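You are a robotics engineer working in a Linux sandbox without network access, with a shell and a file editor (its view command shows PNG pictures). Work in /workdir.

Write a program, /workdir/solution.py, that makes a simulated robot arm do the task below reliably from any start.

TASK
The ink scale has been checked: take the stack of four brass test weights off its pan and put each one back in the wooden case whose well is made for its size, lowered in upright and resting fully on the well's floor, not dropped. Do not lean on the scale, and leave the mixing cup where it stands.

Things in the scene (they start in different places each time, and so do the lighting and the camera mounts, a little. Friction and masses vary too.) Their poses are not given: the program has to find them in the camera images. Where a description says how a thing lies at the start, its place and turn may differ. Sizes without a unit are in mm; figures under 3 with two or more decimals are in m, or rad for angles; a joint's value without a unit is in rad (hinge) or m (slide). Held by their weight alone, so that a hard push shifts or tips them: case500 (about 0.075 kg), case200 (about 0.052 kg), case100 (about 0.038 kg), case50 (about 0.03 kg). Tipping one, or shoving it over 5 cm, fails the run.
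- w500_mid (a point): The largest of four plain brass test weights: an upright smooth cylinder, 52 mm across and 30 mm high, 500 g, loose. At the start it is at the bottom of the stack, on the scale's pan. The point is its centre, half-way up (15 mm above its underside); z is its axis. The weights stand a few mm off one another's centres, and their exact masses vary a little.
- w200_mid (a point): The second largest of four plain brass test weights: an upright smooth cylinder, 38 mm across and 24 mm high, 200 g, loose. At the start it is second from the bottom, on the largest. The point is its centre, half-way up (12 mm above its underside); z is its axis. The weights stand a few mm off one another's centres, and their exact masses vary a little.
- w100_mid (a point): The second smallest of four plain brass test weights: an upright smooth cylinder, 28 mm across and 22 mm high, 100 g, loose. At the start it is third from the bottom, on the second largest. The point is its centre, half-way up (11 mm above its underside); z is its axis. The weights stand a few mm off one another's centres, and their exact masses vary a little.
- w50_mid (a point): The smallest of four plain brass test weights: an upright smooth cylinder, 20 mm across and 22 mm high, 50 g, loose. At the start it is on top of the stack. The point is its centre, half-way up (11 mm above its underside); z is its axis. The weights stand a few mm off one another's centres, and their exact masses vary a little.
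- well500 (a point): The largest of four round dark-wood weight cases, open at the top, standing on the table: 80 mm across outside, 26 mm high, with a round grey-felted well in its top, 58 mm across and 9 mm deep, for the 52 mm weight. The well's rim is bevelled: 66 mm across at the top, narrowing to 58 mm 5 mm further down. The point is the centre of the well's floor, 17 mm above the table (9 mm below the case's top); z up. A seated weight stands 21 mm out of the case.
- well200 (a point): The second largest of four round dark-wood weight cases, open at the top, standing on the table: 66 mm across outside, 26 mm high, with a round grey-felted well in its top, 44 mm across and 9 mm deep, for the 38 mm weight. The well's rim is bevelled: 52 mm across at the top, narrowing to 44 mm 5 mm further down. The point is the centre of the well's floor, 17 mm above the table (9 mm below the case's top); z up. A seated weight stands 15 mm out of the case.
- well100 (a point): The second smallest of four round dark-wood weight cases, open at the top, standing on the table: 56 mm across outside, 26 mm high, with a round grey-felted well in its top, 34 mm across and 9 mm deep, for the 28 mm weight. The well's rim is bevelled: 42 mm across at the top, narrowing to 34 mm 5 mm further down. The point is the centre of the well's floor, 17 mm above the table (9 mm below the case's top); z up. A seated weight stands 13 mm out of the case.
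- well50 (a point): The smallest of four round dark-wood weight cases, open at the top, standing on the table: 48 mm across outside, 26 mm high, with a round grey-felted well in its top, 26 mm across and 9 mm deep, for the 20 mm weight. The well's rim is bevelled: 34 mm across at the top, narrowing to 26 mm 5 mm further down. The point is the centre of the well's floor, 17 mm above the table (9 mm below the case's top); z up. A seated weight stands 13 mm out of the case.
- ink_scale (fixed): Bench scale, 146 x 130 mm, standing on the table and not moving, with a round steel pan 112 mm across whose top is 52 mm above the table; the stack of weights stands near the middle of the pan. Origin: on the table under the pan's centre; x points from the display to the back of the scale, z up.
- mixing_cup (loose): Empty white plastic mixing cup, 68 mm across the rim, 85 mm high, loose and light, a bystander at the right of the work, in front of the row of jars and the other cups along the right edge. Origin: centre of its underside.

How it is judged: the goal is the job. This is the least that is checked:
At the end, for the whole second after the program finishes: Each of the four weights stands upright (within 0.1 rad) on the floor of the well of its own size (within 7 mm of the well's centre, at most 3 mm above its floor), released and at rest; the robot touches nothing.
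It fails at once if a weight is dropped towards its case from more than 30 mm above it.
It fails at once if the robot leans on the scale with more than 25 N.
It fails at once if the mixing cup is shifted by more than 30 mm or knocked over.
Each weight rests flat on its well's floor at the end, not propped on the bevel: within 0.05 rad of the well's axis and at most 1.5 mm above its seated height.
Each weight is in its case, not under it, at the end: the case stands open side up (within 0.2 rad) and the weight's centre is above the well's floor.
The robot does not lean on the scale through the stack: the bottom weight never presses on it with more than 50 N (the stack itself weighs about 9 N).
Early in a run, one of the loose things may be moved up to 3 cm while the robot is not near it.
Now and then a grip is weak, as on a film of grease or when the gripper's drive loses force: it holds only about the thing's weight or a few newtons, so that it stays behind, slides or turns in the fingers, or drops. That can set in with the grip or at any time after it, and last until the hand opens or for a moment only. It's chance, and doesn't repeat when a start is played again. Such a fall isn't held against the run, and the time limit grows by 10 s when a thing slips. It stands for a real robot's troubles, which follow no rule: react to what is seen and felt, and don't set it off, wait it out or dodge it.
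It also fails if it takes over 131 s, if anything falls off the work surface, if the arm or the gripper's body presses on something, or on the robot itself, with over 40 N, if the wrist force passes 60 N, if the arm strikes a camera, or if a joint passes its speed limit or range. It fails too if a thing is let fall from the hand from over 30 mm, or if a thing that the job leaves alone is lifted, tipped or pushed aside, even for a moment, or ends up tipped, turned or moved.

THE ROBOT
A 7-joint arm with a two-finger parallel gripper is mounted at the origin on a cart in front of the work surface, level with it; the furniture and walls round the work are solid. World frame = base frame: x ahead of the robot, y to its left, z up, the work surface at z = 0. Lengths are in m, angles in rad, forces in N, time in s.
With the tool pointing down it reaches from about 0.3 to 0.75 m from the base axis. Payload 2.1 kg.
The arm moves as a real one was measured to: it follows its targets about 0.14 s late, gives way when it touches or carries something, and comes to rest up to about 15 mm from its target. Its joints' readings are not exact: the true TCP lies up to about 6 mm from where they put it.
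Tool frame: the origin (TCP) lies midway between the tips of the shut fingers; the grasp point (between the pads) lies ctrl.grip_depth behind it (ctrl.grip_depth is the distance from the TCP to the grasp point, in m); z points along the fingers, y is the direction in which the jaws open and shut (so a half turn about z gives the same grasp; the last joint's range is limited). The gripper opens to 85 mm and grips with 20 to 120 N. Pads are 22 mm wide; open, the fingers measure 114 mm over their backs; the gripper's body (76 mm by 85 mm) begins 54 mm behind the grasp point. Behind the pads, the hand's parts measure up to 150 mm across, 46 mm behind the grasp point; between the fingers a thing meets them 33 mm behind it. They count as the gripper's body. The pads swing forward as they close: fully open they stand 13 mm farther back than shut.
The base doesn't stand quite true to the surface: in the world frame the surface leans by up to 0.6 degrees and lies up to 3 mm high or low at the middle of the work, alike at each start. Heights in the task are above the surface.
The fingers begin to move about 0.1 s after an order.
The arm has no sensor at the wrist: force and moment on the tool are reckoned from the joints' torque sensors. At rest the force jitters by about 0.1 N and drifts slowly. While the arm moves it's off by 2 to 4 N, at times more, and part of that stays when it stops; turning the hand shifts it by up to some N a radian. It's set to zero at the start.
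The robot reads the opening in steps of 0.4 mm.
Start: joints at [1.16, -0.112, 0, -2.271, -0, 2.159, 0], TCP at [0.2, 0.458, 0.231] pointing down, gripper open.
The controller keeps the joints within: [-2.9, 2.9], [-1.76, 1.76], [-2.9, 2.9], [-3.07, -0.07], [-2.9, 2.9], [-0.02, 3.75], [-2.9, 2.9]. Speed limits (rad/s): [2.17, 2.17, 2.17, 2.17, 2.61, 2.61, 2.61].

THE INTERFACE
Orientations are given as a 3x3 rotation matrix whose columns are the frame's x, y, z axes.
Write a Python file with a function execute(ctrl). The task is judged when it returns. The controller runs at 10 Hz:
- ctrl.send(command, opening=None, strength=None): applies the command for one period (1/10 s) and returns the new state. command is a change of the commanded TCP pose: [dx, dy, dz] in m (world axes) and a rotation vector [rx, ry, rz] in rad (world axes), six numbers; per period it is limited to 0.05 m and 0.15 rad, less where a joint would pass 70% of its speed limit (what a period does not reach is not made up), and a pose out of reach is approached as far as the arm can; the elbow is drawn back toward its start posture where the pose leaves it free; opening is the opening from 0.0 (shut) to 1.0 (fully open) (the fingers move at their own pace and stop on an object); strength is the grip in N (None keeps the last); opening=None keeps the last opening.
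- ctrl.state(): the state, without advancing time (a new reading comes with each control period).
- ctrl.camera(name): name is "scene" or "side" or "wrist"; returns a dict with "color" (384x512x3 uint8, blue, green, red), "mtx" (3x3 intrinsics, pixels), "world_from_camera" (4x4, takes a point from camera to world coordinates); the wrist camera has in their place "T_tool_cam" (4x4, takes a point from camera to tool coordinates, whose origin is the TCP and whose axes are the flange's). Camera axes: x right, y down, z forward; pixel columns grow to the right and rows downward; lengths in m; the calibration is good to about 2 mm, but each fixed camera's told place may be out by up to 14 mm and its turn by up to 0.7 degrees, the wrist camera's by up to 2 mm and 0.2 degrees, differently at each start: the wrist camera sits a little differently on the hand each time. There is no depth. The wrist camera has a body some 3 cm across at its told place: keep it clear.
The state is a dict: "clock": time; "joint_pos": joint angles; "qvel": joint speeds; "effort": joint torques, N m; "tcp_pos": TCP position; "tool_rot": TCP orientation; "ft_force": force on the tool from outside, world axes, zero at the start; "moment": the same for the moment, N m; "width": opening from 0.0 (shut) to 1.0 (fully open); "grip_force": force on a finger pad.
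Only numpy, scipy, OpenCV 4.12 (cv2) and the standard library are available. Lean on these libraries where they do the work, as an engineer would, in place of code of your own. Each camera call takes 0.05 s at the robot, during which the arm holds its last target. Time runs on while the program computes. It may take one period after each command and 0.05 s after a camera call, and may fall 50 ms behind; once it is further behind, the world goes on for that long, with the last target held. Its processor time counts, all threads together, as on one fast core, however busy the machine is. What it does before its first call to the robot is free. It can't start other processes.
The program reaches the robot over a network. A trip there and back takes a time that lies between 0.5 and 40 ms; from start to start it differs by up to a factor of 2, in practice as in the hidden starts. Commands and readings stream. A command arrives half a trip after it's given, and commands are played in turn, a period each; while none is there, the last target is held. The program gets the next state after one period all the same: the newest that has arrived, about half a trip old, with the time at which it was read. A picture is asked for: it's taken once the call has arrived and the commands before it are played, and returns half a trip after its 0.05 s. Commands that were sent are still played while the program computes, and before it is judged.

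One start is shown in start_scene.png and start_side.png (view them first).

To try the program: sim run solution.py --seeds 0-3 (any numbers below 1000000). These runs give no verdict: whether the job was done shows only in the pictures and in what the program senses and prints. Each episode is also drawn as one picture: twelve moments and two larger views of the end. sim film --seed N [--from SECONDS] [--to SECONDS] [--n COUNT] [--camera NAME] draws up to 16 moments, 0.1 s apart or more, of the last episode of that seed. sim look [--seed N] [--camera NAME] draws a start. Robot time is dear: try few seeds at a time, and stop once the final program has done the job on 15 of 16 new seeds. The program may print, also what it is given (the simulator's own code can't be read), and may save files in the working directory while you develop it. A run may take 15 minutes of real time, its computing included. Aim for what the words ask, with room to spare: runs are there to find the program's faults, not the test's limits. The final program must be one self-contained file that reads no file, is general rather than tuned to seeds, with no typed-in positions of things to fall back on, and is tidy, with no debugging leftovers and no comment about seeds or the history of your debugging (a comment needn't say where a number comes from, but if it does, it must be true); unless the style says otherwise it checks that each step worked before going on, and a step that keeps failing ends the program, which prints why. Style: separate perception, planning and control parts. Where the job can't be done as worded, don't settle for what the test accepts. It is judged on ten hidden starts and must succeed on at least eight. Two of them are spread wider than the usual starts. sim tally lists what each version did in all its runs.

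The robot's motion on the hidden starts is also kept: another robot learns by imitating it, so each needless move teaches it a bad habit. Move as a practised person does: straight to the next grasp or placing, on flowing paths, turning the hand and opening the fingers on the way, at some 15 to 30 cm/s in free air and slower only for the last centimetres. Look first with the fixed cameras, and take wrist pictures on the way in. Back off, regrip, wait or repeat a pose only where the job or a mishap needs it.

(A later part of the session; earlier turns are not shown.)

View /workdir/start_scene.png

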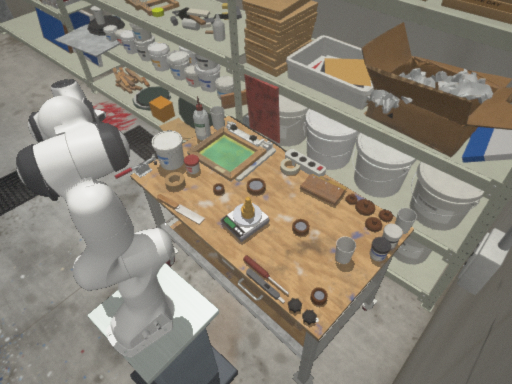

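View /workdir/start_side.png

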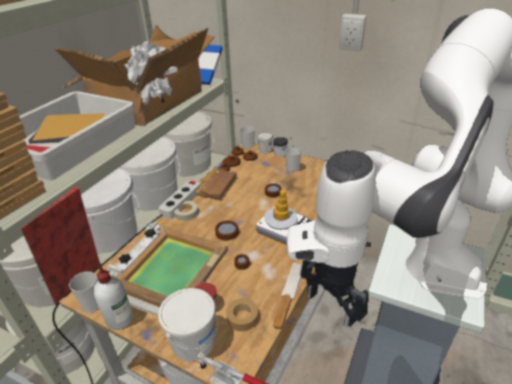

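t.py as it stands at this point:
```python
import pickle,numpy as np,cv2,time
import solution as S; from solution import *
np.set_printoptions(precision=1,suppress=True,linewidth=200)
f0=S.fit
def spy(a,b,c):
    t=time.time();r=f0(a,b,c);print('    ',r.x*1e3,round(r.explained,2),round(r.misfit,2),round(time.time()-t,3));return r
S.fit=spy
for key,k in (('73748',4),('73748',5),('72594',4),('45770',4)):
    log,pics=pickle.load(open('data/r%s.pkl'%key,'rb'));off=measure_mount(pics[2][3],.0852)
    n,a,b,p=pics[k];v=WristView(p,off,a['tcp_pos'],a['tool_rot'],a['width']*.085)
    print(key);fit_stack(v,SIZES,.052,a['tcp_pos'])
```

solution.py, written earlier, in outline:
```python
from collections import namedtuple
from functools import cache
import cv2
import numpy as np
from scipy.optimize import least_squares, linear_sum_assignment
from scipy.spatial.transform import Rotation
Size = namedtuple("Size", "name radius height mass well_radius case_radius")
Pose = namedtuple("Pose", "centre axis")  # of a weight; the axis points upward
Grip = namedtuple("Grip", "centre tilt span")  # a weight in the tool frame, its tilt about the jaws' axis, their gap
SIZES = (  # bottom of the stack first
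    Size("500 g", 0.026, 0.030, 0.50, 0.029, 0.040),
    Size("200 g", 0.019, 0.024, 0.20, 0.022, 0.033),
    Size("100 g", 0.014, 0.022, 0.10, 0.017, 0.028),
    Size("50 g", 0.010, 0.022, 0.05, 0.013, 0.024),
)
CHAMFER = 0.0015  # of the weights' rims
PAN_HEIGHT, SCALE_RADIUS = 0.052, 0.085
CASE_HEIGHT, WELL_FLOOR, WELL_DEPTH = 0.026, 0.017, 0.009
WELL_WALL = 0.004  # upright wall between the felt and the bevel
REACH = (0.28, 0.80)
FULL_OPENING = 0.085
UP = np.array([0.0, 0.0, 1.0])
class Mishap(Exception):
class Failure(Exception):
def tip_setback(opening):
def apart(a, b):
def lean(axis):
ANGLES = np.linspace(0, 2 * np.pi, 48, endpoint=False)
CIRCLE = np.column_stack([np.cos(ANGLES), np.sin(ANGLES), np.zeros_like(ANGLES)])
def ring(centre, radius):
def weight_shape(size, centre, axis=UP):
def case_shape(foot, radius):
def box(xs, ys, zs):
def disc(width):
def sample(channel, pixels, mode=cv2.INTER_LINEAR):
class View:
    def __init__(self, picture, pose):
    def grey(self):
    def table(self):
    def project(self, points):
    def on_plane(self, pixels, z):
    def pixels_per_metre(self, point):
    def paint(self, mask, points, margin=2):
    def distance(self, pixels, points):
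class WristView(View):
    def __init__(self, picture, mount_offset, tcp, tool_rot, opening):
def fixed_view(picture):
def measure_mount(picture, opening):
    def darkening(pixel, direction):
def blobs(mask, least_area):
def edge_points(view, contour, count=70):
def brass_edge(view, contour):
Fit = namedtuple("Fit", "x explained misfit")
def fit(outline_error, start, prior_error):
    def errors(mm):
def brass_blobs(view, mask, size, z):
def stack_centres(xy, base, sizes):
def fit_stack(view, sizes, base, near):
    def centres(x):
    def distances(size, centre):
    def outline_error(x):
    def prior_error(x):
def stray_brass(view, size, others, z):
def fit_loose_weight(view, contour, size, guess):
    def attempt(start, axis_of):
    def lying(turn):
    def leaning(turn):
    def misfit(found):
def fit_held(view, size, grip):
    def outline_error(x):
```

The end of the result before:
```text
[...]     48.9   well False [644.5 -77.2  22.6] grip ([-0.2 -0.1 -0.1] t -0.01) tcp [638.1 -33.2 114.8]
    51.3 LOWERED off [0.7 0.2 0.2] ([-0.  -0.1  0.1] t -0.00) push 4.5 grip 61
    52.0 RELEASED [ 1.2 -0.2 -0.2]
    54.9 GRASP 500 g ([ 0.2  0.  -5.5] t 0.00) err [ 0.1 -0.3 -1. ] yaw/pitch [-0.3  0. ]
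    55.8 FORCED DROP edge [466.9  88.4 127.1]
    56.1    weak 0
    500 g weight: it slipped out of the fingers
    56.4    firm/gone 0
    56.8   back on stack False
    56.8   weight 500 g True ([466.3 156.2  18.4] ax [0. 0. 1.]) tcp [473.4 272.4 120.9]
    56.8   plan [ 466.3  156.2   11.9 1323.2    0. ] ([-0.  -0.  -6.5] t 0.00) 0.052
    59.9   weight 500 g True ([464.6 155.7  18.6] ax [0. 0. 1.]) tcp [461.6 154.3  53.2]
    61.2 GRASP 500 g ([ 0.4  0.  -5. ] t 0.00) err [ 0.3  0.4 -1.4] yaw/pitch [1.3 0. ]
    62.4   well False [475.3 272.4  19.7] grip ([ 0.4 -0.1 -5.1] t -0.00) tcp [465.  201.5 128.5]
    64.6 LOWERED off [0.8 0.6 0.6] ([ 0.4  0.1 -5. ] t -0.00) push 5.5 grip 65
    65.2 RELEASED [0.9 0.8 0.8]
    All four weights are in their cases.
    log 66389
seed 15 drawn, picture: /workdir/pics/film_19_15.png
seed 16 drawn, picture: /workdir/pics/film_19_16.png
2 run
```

```bash
cd /workdir; cat > t.py <<'E'
import pickle,numpy as np,cv2
from solution import *
o=[];o2=[];o3=[]
for key,k in (('86683',3),('86683',4),('86683',5),('86683',9)):
    log,pics=pickle.load(open('data/r%s.pkl'%key,'rb'));off=measure_mount(pics[2][3],.0852)
    n,a,b,p=pics[k];v=WristView(p,off,a['tcp_pos'],a['tool_rot'],a['width']*.085)
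    im=p['color'].copy();print(v.table_red,v.table_yellow,fit_stack(v,SIZES,.052,np.array([.477,.047])))
    o.append(im.copy())
    for ct in blobs(v.brass,100):
      for q in brass_edge(v,ct): cv2.circle(im,(int(q[0]),int(q[1])),1,(0,255,0),-1)
    im[v.brass>0,0]=255;o3.append(im)
    m=(v.yellow-v.table_yellow-1.4*(v.red-v.table_red))
    o2.append(cv2.applyColorMap(np.clip(m*400+80,0,255).astype('u1'),cv2.COLORMAP_TURBO))
cv2.imwrite('v.png',np.vstack([np.hstack(o),np.hstack(o3),np.hstack(o2)]))
E
python3 t.py
```

View /workdir/v.png

```text
0.28019238 0.3895979 (array([[0.49598868, 0.03805529, 0.04849471],
       [0.4973453 , 0.04068883, 0.07549471],
       [0.50737194, 0.03946339, 0.09849471],
       [0.50737194, 0.03946339, 0.12049471]]), np.float64(0.5087719298245614))
0.28180647 0.39573574 (array([[0.48833511, 0.04413504, 0.0551033 ],
       [0.48958734, 0.04601278, 0.0821033 ],
       [0.48740894, 0.04797914, 0.1051033 ],
       [0.49053432, 0.04817633, 0.1271033 ]]), np.float64(0.6153846153846154))
0.28364658 0.39787054 (array([[0.48204052, 0.04697018, 0.06673   ],
       [0.48307018, 0.04744642, 0.09373   ],
       [0.48129898, 0.05012566, 0.11673   ],
       [0.48149566, 0.05168209, 0.13873   ]]), np.float64(0.5733333333333334))
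0.279531 0.39217114 (array([[0.48020731, 0.04227906, 0.06193228],
       [0.48034523, 0.04385626, 0.08893228],
       [0.48048315, 0.04543346, 0.11193228],
       [0.48062107, 0.04701066, 0.13393228]]), np.float64(0.6610169491525424))
```

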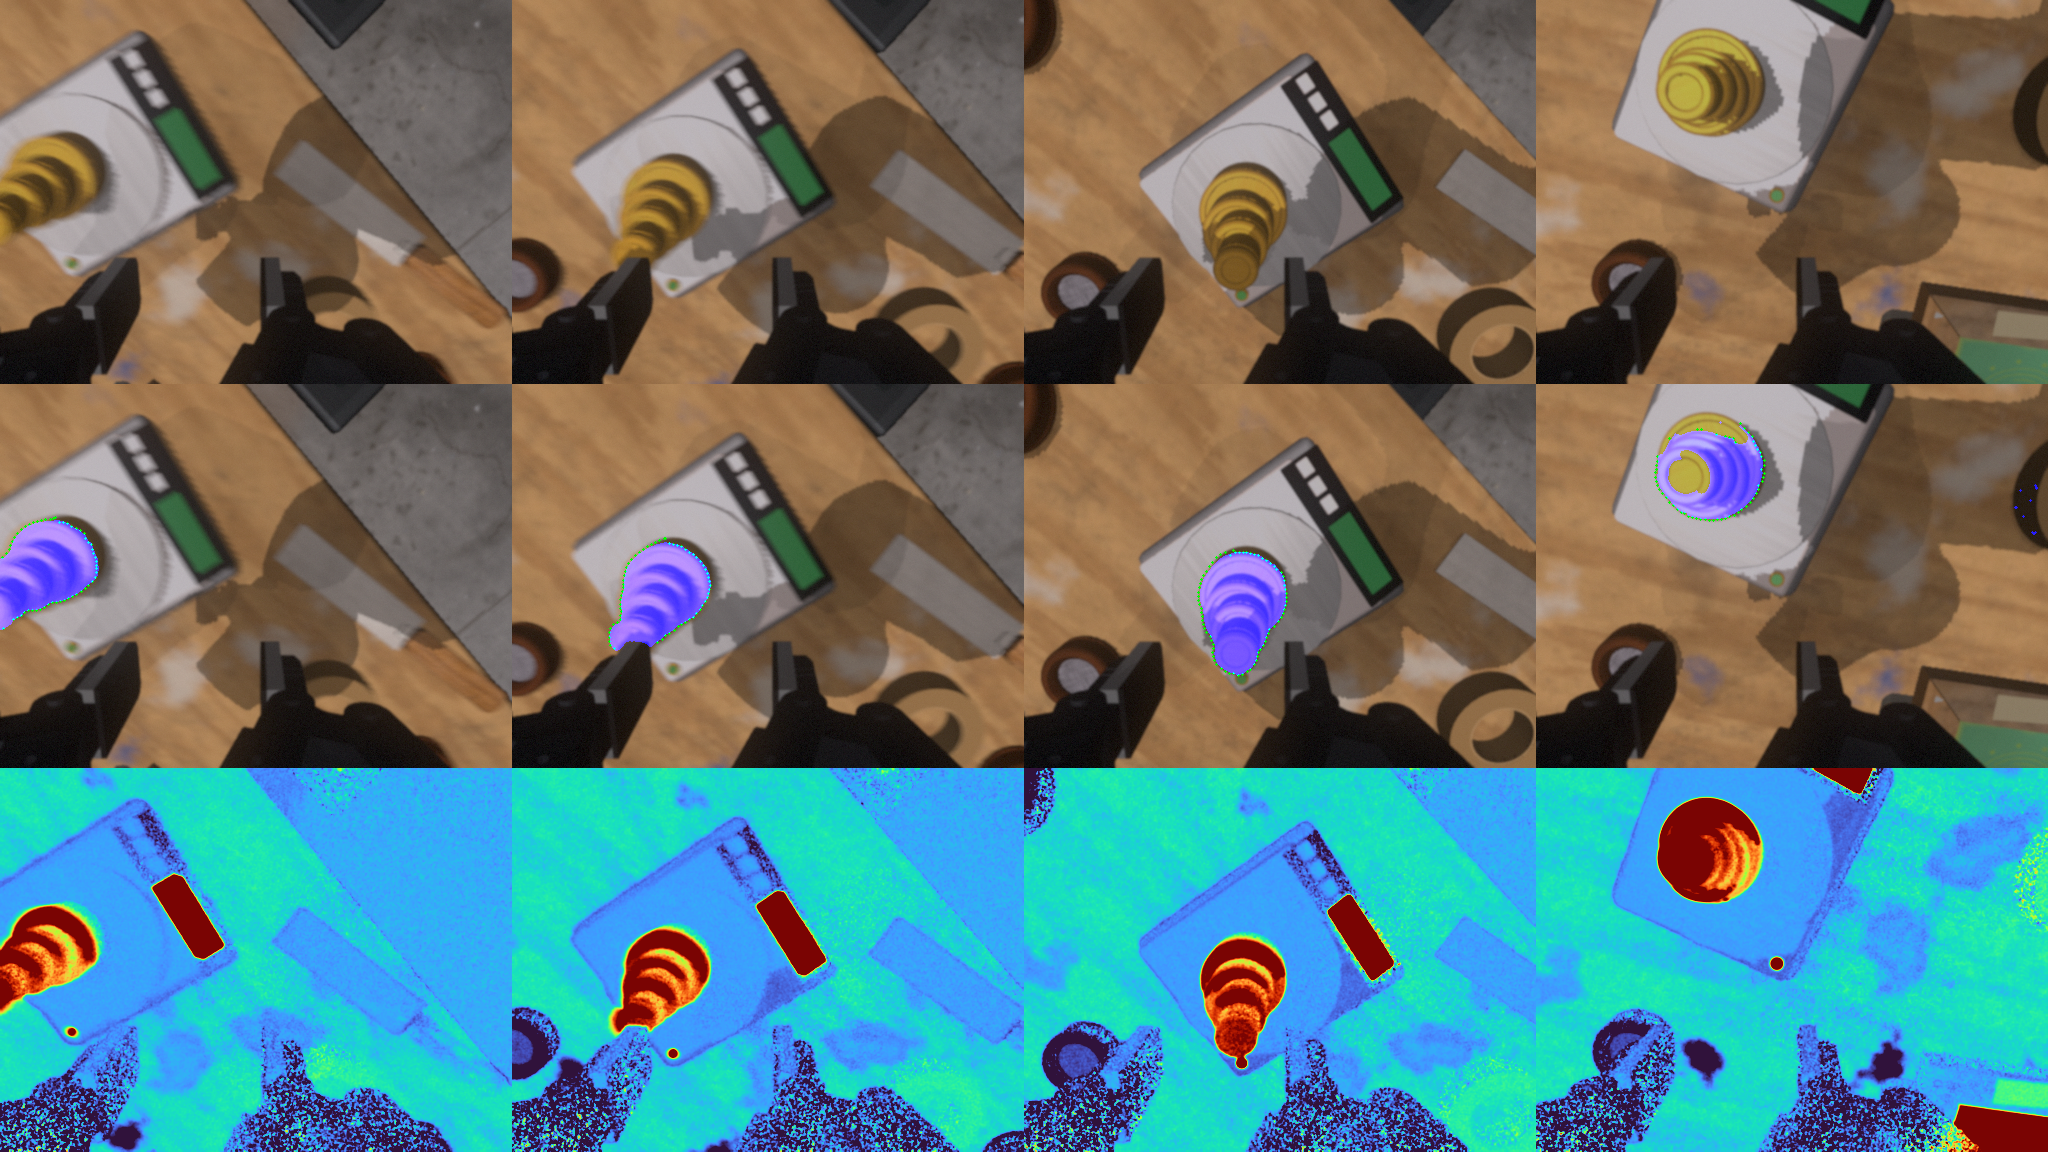

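```bash
cd /workdir; cat > t.py <<'E'
import pickle,numpy as np,cv2
from solution import *
log,pics=pickle.load(open('data/r86683.pkl','rb'))
def row(k,pts):
    n,a,b,p=pics[k];v=View(p,np.eye(4))
    for x,y in pts: print(k,x,y,p['color'][y,x],'y %.2f r %.2f gold %.2f'%(v.yellow[y,x],v.red[y,x],v.yellow[y,x]-v.table_yellow-1.4*(v.red[y,x]-v.table_red)))
row(5,[(232,y) for y in range(150,182,2)]); row(4,[(185,y) for y in range(150,176,2)]); row(9,[(150,92),(160,40),(200,60),(100,100)])
n,a,b,p=pics[0];v=View(p,np.eye(4));g=v.yellow-v.table_yellow-1.4*(v.red-v.table_red)
m=(g>.1)&(v.red>-.05)&(v.red<.5*v.table_red)&(v.yellow>1.3*v.table_yellow);print(m.sum(),v.table_yellow,v.yellow[m].max(),np.argwhere(m)[::20].tolist())
im=cv2.resize(pics[5][3]['color'][130:310,140:320],None,fx=5,fy=5,interpolation=cv2.INTER_CUBIC)
cv2.imwrite('v.png',np.hstack([im,cv2.resize(pics[2][3]['color'],(1200,900))]))
E
python3 t.py
```

View /workdir/v.png

```text
5 232 150 [182 178 184] y -0.02 r 0.03 gold -0.06
5 232 152 [183 179 187] y -0.02 r 0.03 gold -0.07
5 232 154 [181 176 183] y -0.02 r 0.04 gold -0.07
5 232 156 [179 176 183] y -0.02 r 0.04 gold -0.07
5 232 158 [175 174 182] y -0.01 r 0.04 gold -0.06
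5 232 160 [174 172 181] y -0.01 r 0.05 gold -0.07
5 232 162 [151 152 162] y 0.01 r 0.06 gold -0.07
5 232 164 [73 85 97] y 0.12 r 0.13 gold -0.06
5 232 166 [41 62 79] y 0.32 r 0.21 gold 0.02
5 232 168 [43 63 78] y 0.36 r 0.23 gold 0.04
5 232 170 [44 74 98] y 0.48 r 0.26 gold 0.12
5 232 172 [ 48  95 129] y 0.63 r 0.28 gold 0.23
5 232 174 [ 57 124 161] y 0.76 r 0.26 gold 0.40
5 232 176 [ 60 145 179] y 0.83 r 0.22 gold 0.53
5 232 178 [ 60 141 175] y 0.83 r 0.22 gold 0.52
5 232 180 [ 57 136 173] y 0.83 r 0.23 gold 0.51
4 185 150 [184 179 186] y -0.02 r 0.03 gold -0.07
4 185 152 [184 180 187] y -0.02 r 0.03 gold -0.07
4 185 154 [184 180 185] y -0.02 r 0.03 gold -0.06
4 185 156 [182 178 185] y -0.02 r 0.03 gold -0.07
4 185 158 [179 175 181] y -0.02 r 0.04 gold -0.07
4 185 160 [149 148 157] y 0.00 r 0.05 gold -0.07
4 185 162 [ 96 103 112] y 0.07 r 0.08 gold -0.05
4 185 164 [54 67 80] y 0.18 r 0.16 gold -0.04
4 185 166 [44 60 74] y 0.28 r 0.20 gold -0.01
4 185 168 [42 59 75] y 0.32 r 0.22 gold 0.01
4 185 170 [42 60 80] y 0.35 r 0.25 gold -0.00
4 185 172 [44 68 88] y 0.44 r 0.25 gold 0.09
4 185 174 [ 46  80 105] y 0.54 r 0.26 gold 0.16
9 150 92 [ 70 174 188] y 0.92 r 0.08 gold 0.81
9 160 40 [ 70 171 183] y 0.85 r 0.08 gold 0.74
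9 200 60 [ 45 102 129] y 0.78 r 0.21 gold 0.48
9 100 100 [184 181 187] y -0.02 r 0.04 gold -0.07
106 0.3151679 1.2211711 [[4, 225], [10, 152], [135, 217], [139, 231], [145, 203], [149, 248]]
```

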